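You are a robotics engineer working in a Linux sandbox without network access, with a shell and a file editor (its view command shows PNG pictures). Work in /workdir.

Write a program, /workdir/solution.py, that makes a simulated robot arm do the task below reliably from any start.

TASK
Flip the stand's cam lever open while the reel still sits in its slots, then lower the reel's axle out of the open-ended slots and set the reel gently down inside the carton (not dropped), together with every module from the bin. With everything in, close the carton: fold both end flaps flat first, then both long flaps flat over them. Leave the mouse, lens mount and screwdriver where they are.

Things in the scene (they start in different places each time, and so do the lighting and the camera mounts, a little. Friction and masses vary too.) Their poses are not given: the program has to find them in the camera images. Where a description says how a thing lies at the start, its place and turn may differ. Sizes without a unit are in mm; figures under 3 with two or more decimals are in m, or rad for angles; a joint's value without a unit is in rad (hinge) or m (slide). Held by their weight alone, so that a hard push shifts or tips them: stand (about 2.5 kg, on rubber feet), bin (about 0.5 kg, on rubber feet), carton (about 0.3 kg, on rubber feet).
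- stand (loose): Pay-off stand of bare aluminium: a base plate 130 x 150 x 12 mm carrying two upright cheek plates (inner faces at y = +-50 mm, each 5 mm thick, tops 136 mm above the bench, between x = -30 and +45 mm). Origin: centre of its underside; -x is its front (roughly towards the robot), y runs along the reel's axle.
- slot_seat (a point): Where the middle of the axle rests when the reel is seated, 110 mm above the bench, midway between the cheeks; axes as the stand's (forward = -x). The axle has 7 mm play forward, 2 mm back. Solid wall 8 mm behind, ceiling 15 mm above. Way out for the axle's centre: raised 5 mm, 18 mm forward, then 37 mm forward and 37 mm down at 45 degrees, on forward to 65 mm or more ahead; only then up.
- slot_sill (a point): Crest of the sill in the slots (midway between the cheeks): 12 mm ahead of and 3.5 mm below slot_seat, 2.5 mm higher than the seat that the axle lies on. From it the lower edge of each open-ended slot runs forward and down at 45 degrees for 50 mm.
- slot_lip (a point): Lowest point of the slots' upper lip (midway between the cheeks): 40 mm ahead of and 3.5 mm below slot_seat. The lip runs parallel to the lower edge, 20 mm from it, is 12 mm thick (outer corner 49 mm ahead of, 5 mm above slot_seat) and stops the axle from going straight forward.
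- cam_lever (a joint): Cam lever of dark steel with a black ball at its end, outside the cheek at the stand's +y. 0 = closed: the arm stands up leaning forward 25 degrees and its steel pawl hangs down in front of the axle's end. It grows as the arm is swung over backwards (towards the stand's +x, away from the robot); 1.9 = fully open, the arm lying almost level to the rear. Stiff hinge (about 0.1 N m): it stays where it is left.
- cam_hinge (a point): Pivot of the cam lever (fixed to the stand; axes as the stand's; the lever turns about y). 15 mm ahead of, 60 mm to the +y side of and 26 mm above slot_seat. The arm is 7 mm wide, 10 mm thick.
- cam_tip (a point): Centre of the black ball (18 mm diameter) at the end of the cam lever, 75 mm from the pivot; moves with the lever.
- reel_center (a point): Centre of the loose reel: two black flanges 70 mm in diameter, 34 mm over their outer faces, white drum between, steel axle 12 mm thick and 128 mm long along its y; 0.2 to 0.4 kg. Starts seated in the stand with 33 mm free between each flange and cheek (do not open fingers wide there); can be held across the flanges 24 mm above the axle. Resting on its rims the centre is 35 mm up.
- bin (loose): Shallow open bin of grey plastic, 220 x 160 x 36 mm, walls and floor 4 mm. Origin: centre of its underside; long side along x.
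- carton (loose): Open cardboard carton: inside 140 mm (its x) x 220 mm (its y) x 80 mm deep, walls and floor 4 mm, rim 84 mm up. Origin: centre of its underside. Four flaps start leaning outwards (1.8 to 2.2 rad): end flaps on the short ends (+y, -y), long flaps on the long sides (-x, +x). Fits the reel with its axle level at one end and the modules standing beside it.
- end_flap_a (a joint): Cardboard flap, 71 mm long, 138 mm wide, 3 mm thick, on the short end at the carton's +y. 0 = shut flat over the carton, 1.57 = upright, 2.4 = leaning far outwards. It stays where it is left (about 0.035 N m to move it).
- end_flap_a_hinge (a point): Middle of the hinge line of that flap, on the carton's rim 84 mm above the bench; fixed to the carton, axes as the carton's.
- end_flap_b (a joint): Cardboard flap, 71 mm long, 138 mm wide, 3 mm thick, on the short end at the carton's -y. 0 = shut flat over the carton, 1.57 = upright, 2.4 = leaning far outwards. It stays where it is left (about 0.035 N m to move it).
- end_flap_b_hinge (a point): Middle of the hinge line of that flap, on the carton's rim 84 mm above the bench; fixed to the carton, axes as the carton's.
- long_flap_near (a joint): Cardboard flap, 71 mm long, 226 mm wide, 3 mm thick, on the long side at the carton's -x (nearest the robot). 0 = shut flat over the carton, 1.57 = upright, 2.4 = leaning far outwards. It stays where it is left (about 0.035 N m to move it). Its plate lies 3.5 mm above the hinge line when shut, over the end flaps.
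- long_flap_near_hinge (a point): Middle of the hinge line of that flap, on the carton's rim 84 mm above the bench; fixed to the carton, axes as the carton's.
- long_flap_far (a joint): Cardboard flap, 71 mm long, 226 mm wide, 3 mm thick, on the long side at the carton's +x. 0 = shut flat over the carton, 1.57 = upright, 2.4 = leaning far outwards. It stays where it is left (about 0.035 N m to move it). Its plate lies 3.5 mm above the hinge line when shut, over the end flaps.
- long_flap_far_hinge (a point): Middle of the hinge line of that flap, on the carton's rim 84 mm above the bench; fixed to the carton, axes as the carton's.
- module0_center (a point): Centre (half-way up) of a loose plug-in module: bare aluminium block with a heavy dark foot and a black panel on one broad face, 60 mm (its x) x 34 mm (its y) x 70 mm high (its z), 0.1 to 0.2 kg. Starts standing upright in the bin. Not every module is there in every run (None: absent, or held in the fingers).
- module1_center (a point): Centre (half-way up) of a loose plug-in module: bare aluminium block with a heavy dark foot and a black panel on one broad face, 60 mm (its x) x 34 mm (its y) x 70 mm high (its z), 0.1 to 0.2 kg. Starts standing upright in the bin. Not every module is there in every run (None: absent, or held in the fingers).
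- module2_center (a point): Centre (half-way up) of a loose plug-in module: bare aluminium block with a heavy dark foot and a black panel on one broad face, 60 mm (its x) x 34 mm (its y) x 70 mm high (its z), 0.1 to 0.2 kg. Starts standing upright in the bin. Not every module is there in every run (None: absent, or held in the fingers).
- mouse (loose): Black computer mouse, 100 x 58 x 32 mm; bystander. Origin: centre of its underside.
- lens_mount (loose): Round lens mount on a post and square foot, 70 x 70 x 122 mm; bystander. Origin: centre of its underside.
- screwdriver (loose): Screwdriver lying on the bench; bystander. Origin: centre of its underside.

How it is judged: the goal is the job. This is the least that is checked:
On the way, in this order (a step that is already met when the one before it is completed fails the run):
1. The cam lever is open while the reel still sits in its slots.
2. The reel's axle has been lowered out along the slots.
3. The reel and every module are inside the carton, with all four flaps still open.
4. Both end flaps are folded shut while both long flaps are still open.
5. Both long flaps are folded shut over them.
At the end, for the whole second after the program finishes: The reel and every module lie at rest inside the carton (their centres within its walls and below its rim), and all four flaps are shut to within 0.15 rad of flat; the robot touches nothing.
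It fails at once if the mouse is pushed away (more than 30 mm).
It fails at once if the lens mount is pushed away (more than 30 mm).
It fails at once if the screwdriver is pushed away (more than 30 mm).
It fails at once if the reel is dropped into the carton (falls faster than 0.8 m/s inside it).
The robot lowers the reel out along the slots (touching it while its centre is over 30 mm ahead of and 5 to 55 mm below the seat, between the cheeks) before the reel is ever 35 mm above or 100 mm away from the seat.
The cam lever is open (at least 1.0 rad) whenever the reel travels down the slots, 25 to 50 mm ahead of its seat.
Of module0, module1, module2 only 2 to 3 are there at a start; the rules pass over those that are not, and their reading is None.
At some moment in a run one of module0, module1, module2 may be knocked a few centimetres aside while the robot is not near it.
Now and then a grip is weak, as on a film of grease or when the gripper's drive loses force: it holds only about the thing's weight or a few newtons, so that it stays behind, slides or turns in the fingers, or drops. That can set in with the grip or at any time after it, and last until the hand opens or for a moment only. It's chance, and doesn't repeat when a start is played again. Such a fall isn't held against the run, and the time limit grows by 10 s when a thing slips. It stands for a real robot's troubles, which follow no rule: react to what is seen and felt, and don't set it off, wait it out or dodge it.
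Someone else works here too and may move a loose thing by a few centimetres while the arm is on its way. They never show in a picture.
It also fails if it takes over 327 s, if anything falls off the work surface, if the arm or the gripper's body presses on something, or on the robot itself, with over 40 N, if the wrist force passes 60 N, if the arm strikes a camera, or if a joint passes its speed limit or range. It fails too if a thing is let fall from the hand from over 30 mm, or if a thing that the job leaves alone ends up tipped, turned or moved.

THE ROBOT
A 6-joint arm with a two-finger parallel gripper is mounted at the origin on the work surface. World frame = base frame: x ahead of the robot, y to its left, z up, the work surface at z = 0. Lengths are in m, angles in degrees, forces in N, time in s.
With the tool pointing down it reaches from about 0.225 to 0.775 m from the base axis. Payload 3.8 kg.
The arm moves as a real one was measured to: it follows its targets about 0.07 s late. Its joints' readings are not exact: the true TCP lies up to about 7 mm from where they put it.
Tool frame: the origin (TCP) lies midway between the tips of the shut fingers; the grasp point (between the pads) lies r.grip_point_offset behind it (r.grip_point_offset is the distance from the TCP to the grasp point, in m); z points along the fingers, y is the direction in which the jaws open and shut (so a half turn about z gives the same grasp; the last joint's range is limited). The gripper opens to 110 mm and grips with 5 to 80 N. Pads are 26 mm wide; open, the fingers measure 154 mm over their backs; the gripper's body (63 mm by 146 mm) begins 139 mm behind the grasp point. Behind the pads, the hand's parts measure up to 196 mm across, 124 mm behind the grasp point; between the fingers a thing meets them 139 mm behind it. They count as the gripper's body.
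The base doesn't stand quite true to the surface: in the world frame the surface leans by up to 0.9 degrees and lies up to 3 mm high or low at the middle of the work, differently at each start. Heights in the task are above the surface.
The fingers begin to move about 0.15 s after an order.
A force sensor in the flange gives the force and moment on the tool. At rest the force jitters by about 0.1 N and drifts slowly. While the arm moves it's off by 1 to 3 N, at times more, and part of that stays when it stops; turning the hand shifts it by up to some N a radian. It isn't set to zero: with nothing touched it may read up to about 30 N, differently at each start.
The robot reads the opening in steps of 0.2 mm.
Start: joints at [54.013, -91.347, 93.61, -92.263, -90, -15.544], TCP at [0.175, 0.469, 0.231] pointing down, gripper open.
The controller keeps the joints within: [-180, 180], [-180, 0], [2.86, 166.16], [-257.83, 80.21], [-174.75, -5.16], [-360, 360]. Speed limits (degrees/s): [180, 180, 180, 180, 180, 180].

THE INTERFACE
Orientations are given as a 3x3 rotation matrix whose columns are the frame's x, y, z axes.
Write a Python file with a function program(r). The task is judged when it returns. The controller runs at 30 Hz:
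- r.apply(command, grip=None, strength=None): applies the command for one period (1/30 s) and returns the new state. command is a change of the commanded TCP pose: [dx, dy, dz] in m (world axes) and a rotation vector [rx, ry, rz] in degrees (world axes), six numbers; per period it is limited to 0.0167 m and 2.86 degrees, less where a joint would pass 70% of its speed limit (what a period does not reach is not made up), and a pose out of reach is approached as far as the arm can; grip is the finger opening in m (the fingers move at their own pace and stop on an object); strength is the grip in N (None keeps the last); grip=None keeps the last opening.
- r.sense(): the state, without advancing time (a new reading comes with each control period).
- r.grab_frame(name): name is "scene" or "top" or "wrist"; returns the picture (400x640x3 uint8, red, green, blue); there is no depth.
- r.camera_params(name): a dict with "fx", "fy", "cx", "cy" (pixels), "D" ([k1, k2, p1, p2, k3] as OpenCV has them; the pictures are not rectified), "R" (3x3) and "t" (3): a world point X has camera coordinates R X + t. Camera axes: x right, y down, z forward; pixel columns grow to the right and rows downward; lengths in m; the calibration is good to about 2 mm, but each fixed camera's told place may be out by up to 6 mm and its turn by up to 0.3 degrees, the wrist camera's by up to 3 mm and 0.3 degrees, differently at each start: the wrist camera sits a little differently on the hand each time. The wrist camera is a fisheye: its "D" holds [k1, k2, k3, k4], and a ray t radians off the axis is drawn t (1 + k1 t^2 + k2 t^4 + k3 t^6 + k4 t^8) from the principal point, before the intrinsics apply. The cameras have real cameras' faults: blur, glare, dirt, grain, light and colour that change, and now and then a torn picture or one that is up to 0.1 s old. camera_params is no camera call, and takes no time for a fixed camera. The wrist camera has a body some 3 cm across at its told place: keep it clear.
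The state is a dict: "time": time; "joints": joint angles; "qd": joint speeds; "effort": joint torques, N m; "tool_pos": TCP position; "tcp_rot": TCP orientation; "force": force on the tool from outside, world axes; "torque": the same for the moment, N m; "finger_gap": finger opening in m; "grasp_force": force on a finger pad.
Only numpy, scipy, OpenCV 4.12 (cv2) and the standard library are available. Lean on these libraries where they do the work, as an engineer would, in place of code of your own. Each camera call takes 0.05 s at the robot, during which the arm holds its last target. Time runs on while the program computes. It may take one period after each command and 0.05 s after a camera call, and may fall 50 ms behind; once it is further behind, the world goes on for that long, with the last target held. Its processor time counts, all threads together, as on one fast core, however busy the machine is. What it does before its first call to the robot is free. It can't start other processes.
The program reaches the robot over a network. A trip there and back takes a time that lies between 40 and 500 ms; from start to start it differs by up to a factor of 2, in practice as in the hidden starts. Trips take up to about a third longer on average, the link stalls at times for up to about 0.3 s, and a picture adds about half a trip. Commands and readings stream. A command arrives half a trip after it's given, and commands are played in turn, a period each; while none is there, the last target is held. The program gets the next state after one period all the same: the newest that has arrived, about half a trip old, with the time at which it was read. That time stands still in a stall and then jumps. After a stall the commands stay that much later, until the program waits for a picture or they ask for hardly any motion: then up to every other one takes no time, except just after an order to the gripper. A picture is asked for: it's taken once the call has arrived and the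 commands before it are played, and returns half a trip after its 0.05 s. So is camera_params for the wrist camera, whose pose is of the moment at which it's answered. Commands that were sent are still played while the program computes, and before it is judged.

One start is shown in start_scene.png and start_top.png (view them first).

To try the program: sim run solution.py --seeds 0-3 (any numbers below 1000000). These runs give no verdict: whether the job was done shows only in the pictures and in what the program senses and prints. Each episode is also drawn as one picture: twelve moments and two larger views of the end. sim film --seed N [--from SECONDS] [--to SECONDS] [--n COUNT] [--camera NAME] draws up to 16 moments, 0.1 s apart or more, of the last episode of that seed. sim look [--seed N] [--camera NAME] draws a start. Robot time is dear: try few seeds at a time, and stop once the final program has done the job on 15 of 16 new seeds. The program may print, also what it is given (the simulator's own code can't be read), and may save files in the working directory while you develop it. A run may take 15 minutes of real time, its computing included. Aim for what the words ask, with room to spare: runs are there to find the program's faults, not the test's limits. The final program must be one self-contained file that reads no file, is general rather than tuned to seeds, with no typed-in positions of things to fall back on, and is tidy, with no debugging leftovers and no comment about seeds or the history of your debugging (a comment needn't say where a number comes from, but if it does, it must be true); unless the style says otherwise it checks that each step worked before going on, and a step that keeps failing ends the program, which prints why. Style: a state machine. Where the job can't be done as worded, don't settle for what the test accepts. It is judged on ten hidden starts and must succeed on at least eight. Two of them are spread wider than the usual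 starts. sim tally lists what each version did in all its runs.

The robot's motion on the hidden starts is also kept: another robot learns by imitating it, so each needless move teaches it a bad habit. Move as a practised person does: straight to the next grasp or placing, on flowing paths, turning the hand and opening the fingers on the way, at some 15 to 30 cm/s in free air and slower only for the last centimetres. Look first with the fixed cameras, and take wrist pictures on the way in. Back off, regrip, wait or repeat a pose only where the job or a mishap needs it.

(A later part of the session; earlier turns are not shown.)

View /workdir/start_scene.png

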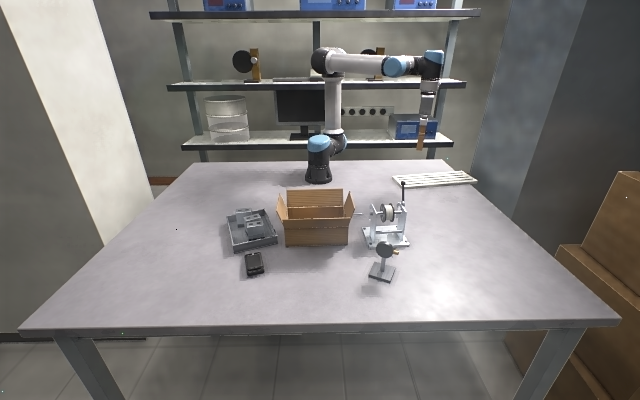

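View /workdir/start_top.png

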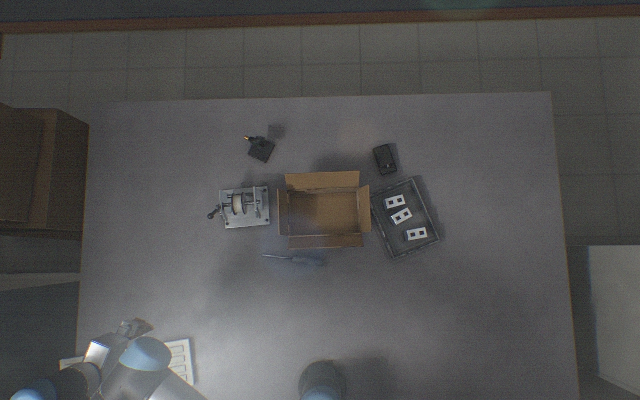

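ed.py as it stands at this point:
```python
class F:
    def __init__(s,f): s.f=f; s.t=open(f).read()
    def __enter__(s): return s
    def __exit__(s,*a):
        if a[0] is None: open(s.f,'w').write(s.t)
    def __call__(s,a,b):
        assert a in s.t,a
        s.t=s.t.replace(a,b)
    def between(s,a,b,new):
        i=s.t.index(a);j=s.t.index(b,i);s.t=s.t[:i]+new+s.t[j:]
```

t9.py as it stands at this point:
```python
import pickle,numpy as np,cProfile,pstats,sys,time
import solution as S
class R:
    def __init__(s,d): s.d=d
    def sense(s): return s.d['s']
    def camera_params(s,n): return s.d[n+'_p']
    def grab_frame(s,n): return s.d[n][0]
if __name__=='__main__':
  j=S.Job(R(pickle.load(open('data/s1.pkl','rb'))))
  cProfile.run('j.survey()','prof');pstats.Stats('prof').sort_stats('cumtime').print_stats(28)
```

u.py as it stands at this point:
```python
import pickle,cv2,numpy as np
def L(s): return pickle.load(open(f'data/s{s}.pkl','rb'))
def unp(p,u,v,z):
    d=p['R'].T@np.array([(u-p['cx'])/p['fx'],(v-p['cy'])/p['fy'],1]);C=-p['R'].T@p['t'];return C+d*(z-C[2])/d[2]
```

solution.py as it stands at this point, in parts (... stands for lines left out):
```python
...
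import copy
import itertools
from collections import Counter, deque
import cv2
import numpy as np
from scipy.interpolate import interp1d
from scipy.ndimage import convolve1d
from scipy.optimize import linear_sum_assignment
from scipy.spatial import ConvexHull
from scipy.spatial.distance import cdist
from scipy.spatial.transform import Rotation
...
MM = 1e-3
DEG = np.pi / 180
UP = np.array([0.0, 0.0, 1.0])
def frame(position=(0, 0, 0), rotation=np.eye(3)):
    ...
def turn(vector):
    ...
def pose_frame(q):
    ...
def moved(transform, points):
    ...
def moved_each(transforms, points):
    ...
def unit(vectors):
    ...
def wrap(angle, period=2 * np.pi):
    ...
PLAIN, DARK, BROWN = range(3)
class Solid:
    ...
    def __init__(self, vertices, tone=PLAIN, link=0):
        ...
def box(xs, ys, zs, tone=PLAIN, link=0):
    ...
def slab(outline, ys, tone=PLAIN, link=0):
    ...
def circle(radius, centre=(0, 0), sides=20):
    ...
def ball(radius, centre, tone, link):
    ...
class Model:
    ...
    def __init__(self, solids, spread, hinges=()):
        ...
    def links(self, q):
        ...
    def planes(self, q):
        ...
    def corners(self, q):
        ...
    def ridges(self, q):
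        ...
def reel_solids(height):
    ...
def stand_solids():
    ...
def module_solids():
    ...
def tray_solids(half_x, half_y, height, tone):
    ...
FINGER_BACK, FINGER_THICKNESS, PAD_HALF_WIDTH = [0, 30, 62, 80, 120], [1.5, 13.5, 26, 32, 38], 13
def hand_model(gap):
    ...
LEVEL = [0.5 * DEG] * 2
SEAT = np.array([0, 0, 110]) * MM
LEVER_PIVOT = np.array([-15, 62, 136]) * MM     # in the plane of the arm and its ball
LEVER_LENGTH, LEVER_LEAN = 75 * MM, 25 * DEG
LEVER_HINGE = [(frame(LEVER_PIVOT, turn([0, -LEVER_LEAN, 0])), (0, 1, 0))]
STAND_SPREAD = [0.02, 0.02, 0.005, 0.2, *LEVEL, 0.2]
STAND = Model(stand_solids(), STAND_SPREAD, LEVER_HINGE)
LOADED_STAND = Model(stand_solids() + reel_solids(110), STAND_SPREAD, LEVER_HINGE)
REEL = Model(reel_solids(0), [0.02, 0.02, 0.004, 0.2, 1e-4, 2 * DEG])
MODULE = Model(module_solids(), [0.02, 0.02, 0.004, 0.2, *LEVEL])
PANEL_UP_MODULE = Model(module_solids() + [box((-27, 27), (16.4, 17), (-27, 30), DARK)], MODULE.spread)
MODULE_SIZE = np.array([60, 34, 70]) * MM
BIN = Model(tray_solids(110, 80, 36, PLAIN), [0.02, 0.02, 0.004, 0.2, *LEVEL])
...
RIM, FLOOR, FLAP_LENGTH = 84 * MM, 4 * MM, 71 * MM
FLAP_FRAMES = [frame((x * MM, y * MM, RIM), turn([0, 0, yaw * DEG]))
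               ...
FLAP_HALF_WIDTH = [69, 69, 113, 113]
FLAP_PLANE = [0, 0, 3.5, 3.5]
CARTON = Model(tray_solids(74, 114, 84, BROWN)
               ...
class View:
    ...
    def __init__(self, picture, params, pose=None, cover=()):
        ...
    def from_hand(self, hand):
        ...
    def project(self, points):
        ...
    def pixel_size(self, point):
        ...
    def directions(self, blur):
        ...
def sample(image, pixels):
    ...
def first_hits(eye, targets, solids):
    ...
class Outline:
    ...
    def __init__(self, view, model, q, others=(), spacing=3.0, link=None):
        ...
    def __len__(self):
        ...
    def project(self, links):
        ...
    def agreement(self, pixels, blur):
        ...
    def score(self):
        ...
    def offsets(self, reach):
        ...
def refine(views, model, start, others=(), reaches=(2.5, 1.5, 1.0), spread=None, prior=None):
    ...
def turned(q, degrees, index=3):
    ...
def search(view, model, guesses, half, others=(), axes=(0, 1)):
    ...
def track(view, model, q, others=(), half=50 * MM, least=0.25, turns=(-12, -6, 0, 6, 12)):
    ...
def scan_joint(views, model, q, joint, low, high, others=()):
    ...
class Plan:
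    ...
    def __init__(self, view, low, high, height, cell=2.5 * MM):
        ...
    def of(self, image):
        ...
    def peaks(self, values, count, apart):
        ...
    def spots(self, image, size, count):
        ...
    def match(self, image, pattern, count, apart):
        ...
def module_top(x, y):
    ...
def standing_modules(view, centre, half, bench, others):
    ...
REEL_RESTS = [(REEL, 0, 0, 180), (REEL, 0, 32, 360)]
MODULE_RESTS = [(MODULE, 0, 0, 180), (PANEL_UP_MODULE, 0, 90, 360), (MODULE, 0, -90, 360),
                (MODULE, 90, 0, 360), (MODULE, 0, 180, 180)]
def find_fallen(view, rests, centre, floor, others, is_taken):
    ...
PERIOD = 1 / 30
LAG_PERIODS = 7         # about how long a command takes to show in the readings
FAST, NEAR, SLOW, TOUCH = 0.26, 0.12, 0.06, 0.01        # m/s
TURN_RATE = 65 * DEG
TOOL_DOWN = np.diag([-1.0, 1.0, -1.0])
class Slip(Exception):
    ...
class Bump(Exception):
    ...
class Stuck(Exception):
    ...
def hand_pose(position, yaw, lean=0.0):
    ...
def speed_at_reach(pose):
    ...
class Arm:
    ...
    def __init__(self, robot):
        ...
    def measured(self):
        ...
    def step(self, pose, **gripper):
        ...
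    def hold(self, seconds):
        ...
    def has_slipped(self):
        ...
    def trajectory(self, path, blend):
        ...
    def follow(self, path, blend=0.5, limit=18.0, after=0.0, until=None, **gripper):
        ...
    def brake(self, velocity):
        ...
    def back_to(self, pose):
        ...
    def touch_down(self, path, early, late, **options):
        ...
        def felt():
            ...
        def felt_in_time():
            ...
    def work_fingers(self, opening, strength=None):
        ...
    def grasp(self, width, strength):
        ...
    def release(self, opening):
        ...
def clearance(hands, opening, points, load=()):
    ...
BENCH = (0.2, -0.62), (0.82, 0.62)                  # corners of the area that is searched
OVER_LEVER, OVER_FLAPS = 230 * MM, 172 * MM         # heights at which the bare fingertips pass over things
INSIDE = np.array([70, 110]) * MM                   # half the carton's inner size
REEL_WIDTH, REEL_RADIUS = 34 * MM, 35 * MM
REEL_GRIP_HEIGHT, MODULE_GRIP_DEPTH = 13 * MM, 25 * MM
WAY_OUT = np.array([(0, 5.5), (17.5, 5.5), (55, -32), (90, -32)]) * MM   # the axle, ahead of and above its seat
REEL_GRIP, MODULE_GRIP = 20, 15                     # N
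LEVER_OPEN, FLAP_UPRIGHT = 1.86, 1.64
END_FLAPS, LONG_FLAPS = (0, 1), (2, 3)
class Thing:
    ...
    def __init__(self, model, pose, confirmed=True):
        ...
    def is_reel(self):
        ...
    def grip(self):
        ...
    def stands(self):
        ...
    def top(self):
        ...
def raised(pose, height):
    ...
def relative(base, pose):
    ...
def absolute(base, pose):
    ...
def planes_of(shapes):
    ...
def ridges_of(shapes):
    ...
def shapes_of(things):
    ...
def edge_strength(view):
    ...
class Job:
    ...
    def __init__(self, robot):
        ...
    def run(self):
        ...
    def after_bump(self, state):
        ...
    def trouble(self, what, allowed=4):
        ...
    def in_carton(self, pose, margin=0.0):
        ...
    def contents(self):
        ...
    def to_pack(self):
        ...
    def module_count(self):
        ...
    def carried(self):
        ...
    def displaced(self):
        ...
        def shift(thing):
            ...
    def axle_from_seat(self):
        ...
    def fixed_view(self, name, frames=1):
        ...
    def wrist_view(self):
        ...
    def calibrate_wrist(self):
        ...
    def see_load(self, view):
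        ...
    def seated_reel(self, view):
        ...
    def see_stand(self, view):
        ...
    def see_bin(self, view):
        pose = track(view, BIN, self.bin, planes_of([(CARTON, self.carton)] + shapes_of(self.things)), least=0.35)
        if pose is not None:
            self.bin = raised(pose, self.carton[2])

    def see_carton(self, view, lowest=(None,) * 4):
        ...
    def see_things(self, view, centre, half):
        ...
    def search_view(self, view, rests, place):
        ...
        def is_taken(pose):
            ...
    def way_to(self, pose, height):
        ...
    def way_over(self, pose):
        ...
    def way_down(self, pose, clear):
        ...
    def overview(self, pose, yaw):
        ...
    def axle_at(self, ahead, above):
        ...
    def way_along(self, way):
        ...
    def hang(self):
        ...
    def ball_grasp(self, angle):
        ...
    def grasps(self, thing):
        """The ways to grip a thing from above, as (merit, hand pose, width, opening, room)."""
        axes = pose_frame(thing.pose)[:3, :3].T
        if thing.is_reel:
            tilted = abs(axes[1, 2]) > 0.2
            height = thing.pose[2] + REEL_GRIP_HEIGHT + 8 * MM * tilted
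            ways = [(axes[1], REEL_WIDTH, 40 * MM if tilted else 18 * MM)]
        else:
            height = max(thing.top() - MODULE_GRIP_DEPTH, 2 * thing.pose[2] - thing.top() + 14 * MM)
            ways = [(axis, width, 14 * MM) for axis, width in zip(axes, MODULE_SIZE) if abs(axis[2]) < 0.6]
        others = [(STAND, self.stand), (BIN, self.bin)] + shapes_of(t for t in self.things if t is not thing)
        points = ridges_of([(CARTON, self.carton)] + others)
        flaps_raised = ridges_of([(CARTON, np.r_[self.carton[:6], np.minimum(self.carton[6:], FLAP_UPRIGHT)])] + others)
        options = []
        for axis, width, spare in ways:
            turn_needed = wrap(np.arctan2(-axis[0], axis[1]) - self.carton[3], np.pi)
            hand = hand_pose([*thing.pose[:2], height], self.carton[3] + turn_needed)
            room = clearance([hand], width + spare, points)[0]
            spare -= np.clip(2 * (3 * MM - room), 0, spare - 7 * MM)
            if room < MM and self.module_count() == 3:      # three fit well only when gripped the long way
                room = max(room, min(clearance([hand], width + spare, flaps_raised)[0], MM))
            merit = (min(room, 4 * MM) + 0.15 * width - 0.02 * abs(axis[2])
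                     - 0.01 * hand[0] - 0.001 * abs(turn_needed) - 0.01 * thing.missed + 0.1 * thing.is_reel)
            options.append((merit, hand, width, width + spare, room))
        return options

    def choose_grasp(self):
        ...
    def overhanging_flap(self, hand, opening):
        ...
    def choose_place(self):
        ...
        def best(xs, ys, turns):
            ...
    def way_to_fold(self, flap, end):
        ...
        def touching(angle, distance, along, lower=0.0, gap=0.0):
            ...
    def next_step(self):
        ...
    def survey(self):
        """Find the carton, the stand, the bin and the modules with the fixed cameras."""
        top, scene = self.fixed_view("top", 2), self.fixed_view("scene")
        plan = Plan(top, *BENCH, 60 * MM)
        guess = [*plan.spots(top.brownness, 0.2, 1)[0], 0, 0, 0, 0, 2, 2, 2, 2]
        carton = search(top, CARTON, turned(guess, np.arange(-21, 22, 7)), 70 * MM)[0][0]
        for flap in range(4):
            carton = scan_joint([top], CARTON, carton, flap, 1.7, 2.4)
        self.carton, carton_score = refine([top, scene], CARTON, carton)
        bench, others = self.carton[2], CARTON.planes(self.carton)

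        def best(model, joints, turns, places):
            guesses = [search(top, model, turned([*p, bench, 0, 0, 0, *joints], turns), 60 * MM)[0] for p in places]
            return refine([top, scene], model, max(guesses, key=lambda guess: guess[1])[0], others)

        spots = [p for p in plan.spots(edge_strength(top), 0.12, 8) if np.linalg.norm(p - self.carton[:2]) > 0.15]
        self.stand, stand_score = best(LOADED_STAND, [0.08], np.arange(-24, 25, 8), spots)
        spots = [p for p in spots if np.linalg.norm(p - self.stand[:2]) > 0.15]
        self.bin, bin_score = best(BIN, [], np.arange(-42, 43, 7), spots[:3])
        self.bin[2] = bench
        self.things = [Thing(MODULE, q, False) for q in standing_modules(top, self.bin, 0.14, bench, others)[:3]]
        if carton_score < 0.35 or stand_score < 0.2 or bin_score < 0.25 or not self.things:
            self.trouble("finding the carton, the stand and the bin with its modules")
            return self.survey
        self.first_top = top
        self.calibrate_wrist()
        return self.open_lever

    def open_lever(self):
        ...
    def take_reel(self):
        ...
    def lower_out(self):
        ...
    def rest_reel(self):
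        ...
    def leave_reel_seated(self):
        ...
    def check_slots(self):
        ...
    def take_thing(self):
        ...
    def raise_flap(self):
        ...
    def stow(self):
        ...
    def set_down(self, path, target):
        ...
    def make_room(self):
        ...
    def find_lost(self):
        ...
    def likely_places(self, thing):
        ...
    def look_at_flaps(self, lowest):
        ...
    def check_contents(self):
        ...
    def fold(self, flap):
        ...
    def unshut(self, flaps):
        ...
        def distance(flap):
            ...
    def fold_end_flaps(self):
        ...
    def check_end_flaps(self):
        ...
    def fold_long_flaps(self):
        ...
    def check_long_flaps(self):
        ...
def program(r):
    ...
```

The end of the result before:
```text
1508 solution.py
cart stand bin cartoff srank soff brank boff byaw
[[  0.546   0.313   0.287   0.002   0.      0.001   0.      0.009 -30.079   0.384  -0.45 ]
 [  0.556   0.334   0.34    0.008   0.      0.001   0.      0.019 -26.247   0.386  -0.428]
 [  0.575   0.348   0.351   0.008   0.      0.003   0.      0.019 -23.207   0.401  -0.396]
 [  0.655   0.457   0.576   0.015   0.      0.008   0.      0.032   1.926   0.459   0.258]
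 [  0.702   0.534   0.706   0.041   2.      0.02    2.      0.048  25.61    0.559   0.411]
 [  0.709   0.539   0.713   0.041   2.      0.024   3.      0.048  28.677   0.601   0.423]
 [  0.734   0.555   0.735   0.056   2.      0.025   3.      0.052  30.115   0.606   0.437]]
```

```bash
cd /workdir && python3 - <<'P'
from ed import F
with F('p3_job.py') as r:
    r.between('        def best(model, joints','            self.trouble("finding the carton','''        def fits(model, joints, turns, places):
            """Yield the model's (pose, score) at each of the places, likeliest first."""
            guesses = [search(top, model, turned([*p, bench, 0, 0, 0, *joints], turns), 60 * MM)[0] for p in places]
            for guess, _ in sorted(guesses, key=lambda g: -g[1]):
                yield refine([top, scene], model, guess, others)

        spots = [p for p in plan.spots(edge_strength(top), 0.12, 9) if np.linalg.norm(p - self.carton[:2]) > 0.15]
        self.stand, stand_score = next(fits(LOADED_STAND, [0.08], np.arange(-24, 25, 8), spots[:6]))
        spots = [p for p in spots if np.linalg.norm(p - self.stand[:2]) > 0.15]
        for pose, _ in fits(BIN, [], np.arange(-49, 50, 7), spots[:4]):
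            self.bin = raised(pose, bench)
            self.things = [Thing(MODULE, q, False) for q in standing_modules(top, pose, 0.14, bench, others)[:3]]
            if self.things:
                break
        if carton_score < 0.35 or stand_score < 0.2 or not self.things:
''')
P
cat p1_vision.py p2_arm.py p3_job.py > solution.py
python3 - <<'P'
import pickle,numpy as np,cv2
import solution as S, dv
dv.Outline=S.Outline
from t9 import R
ims=[]
for s in range(40):
    d=pickle.load(open(f'data/s{s}.pkl','rb'));j=S.Job(R(d));n=j.survey();v=j.first_top
    ims.append(dv.draw(d['top'][0],v,[(S.BIN,j.bin)]+S.shapes_of(j.things),h=55,size=220))
dv.sheet(ims,8)
P
```

View /workdir/m0.png

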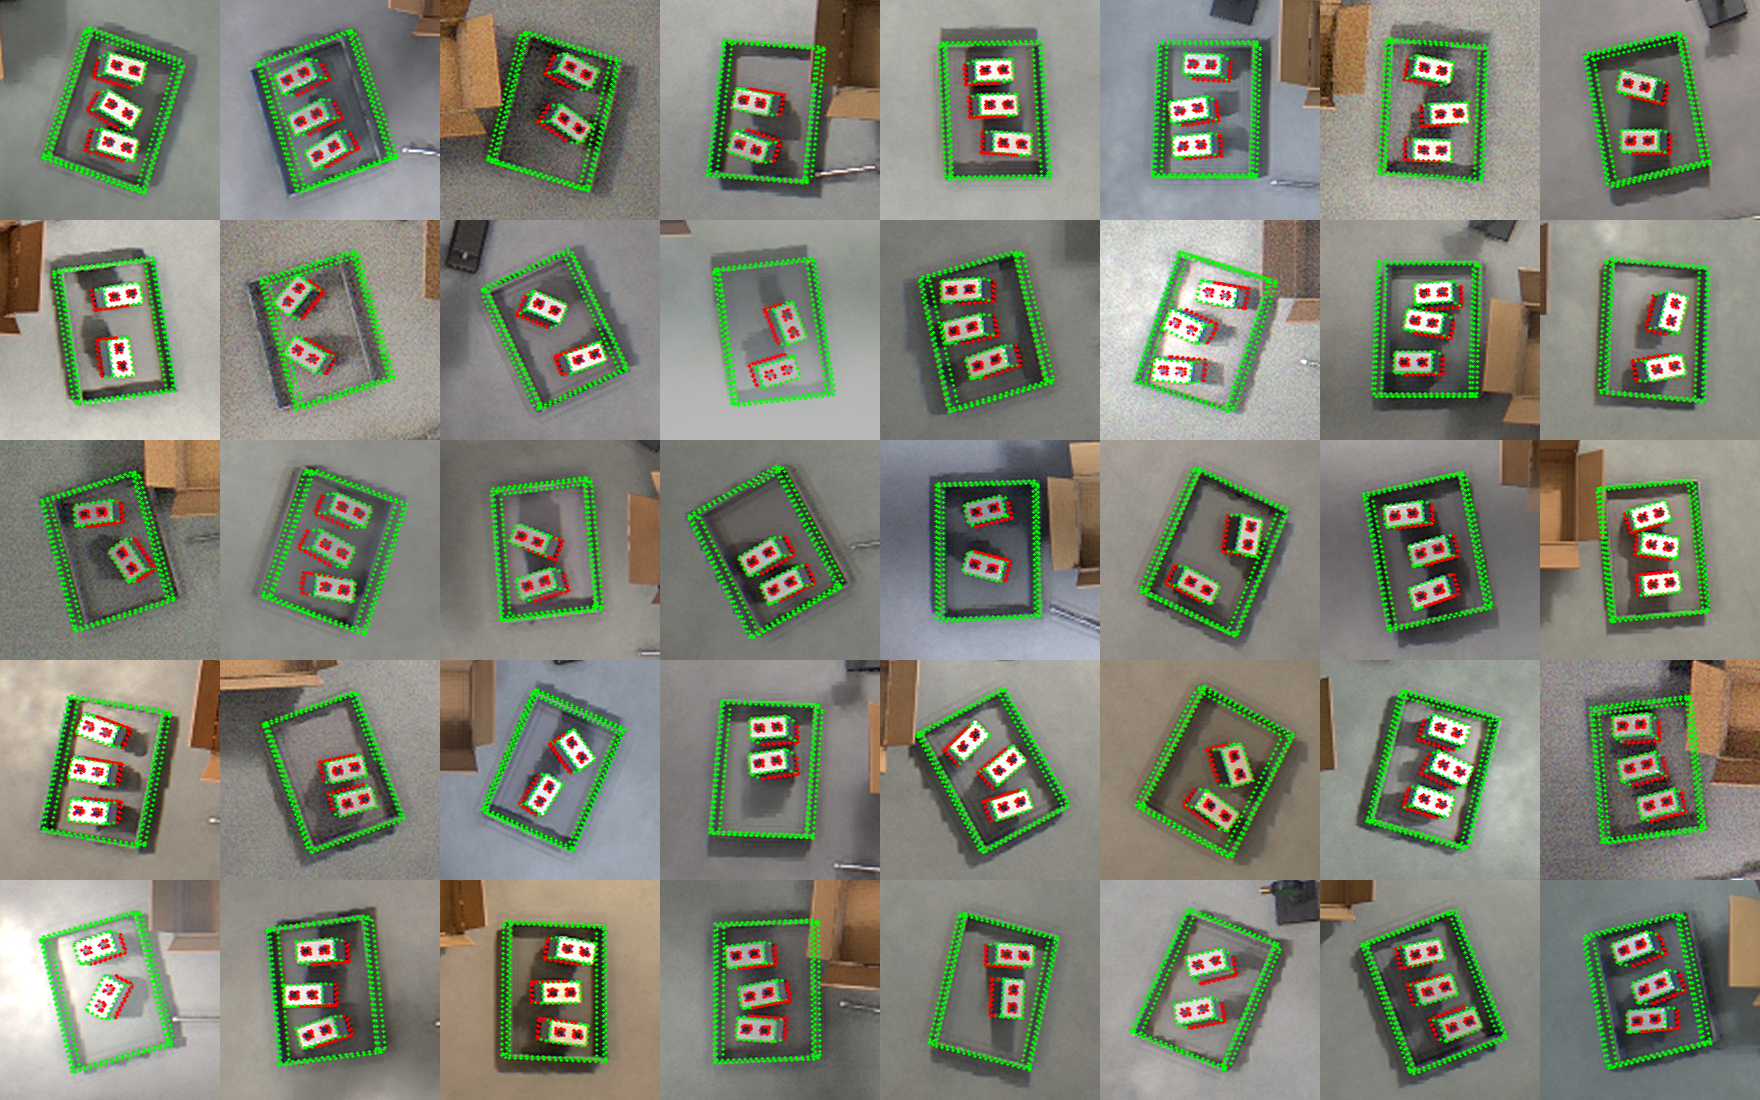

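```bash
cd /workdir && python3 - <<'P'
from ed import F
with F('p3_job.py') as r:
    r('''        others = [(STAND, self.stand), (BIN, self.bin)] + shapes_of(t for t in self.things if t is not thing)
''','''        others = [(STAND, self.stand), (BIN, raised(self.bin, self.carton[2]))]
        others += shapes_of(t for t in self.things if t is not thing)
''')
    r('self.bin = raised(pose, self.carton[2])','self.bin = pose')
    r('''        for pose, _ in fits(BIN, [], np.arange(-49, 50, 7), spots[:4]):
            self.bin = raised(pose, bench)
''','''        for pose, _ in fits(BIN, [], np.arange(-49, 50, 7), spots[:4]):
            self.bin = pose
''')
P
cat p1_vision.py p2_arm.py p3_job.py > solution.py
cat > fin.sh <<'E'
#!/bin/bash
cd /workdir; sim run solution.py --seeds $1 > o.txt; cat o.txt >> final.txt; python3 - <<'P'
import re,cv2,numpy as np
t=open('o.txt').read()
fs=re.findall(r'picture: (\S+)',t)
ims=[cv2.imread(f) for f in fs]
cv2.imwrite('m1.png',np.vstack([np.hstack([cv2.resize(im[450:675],None,fx=.8,fy=.8)[:,:], cv2.resize(im[675:],(480,180),interpolation=cv2.INTER_AREA)]) for im in ims]))
t=re.sub(r'\n\s+([\d.]+) s  (\w+)',r' | \1 \2',t);t=re.sub(r'peaks \(.*?\): ','',t);t=re.sub(r'\n  printed:','\n ',t);t=re.sub(r'seed \d+ drawn.*\n','',t)
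print(t)
P
E
chmod +x fin.sh; md5sum solution.py; ./fin.sh 100-103
```

View /workdir/m1.png

```text
83ce91cbbc50783bdc928f66ce4831a8  solution.py
seed 100: ran (60.68 s, 2.96 s of it while the program computed)
  {'wrist_N': 20.76, 'joint_speed': 0.37}; upsets: ['module1 knocked at 7.6 s']
  | 0.0 survey | 0.0 open_lever | 7.7 take_reel | 10.6 lower_out | 12.8 stow | 19.1 take_thing | 24.3 stow | 31.2 take_thing | 35.8 stow | 42.2 check_contents | 43.8 fold_end_flaps | 50.0 check_end_flaps | 51.6 fold_long_flaps | 57.5 check_long_flaps
    Done: the carton is packed and closed.
seed 101: ran (64.18 s, 4.09 s of it while the program computed)
  {'wrist_N': 15.94, 'joint_speed': 0.33}; upsets: ['module0 knocked at 35.7 s']
  | 0.0 survey | 0.0 open_lever | 10.6 take_reel | 13.6 lower_out | 15.7 stow | 22.4 take_thing | 27.4 stow | 34.3 take_thing | 39.1 stow | 45.4 check_contents | 47.3 fold_end_flaps | 53.7 check_end_flaps | 55.2 fold_long_flaps | 61.0 check_long_flaps
    Done: the carton is packed and closed.
seed 102: ran (68.91 s, 4.31 s of it while the program computed)
  {'wrist_N': 13.47, 'joint_speed': 0.41}; upsets: ['module1 knocked at 10.1 s', 'carton was moved 26 mm at 14.6 s']
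  | 0.0 survey | 0.0 open_lever | 7.4 take_reel | 10.2 lower_out | 12.4 stow | 18.6 take_thing | 23.8 stow | 30.1 take_thing | 34.8 stow | 41.1 take_thing | 45.3 stow | 51.2 check_contents | 52.8 fold_end_flaps | 58.8 check_end_flaps | 60.3 fold_long_flaps | 65.9 check_long_flaps
    Done: the carton is packed and closed.
seed 103: ran (69.83 s, 4.15 s of it while the program computed)
  {'wrist_N': 16.93, 'joint_speed': 0.44}; upsets: ['carton was moved 18 mm at 16.2 s', 'module1 knocked at 21.9 s']
  | 0.0 survey | 0.0 open_lever | 9.0 take_reel | 11.8 lower_out | 14.0 stow | 20.5 take_thing | 25.4 stow | 31.6 take_thing | 35.8 stow | 41.9 take_thing | 45.9 stow | 51.6 check_contents | 53.2 fold_end_flaps | 59.5 check_end_flaps | 61.0 fold_long_flaps | 66.7 check_long_flaps
    Done: the carton is packed and closed.
4 run
```

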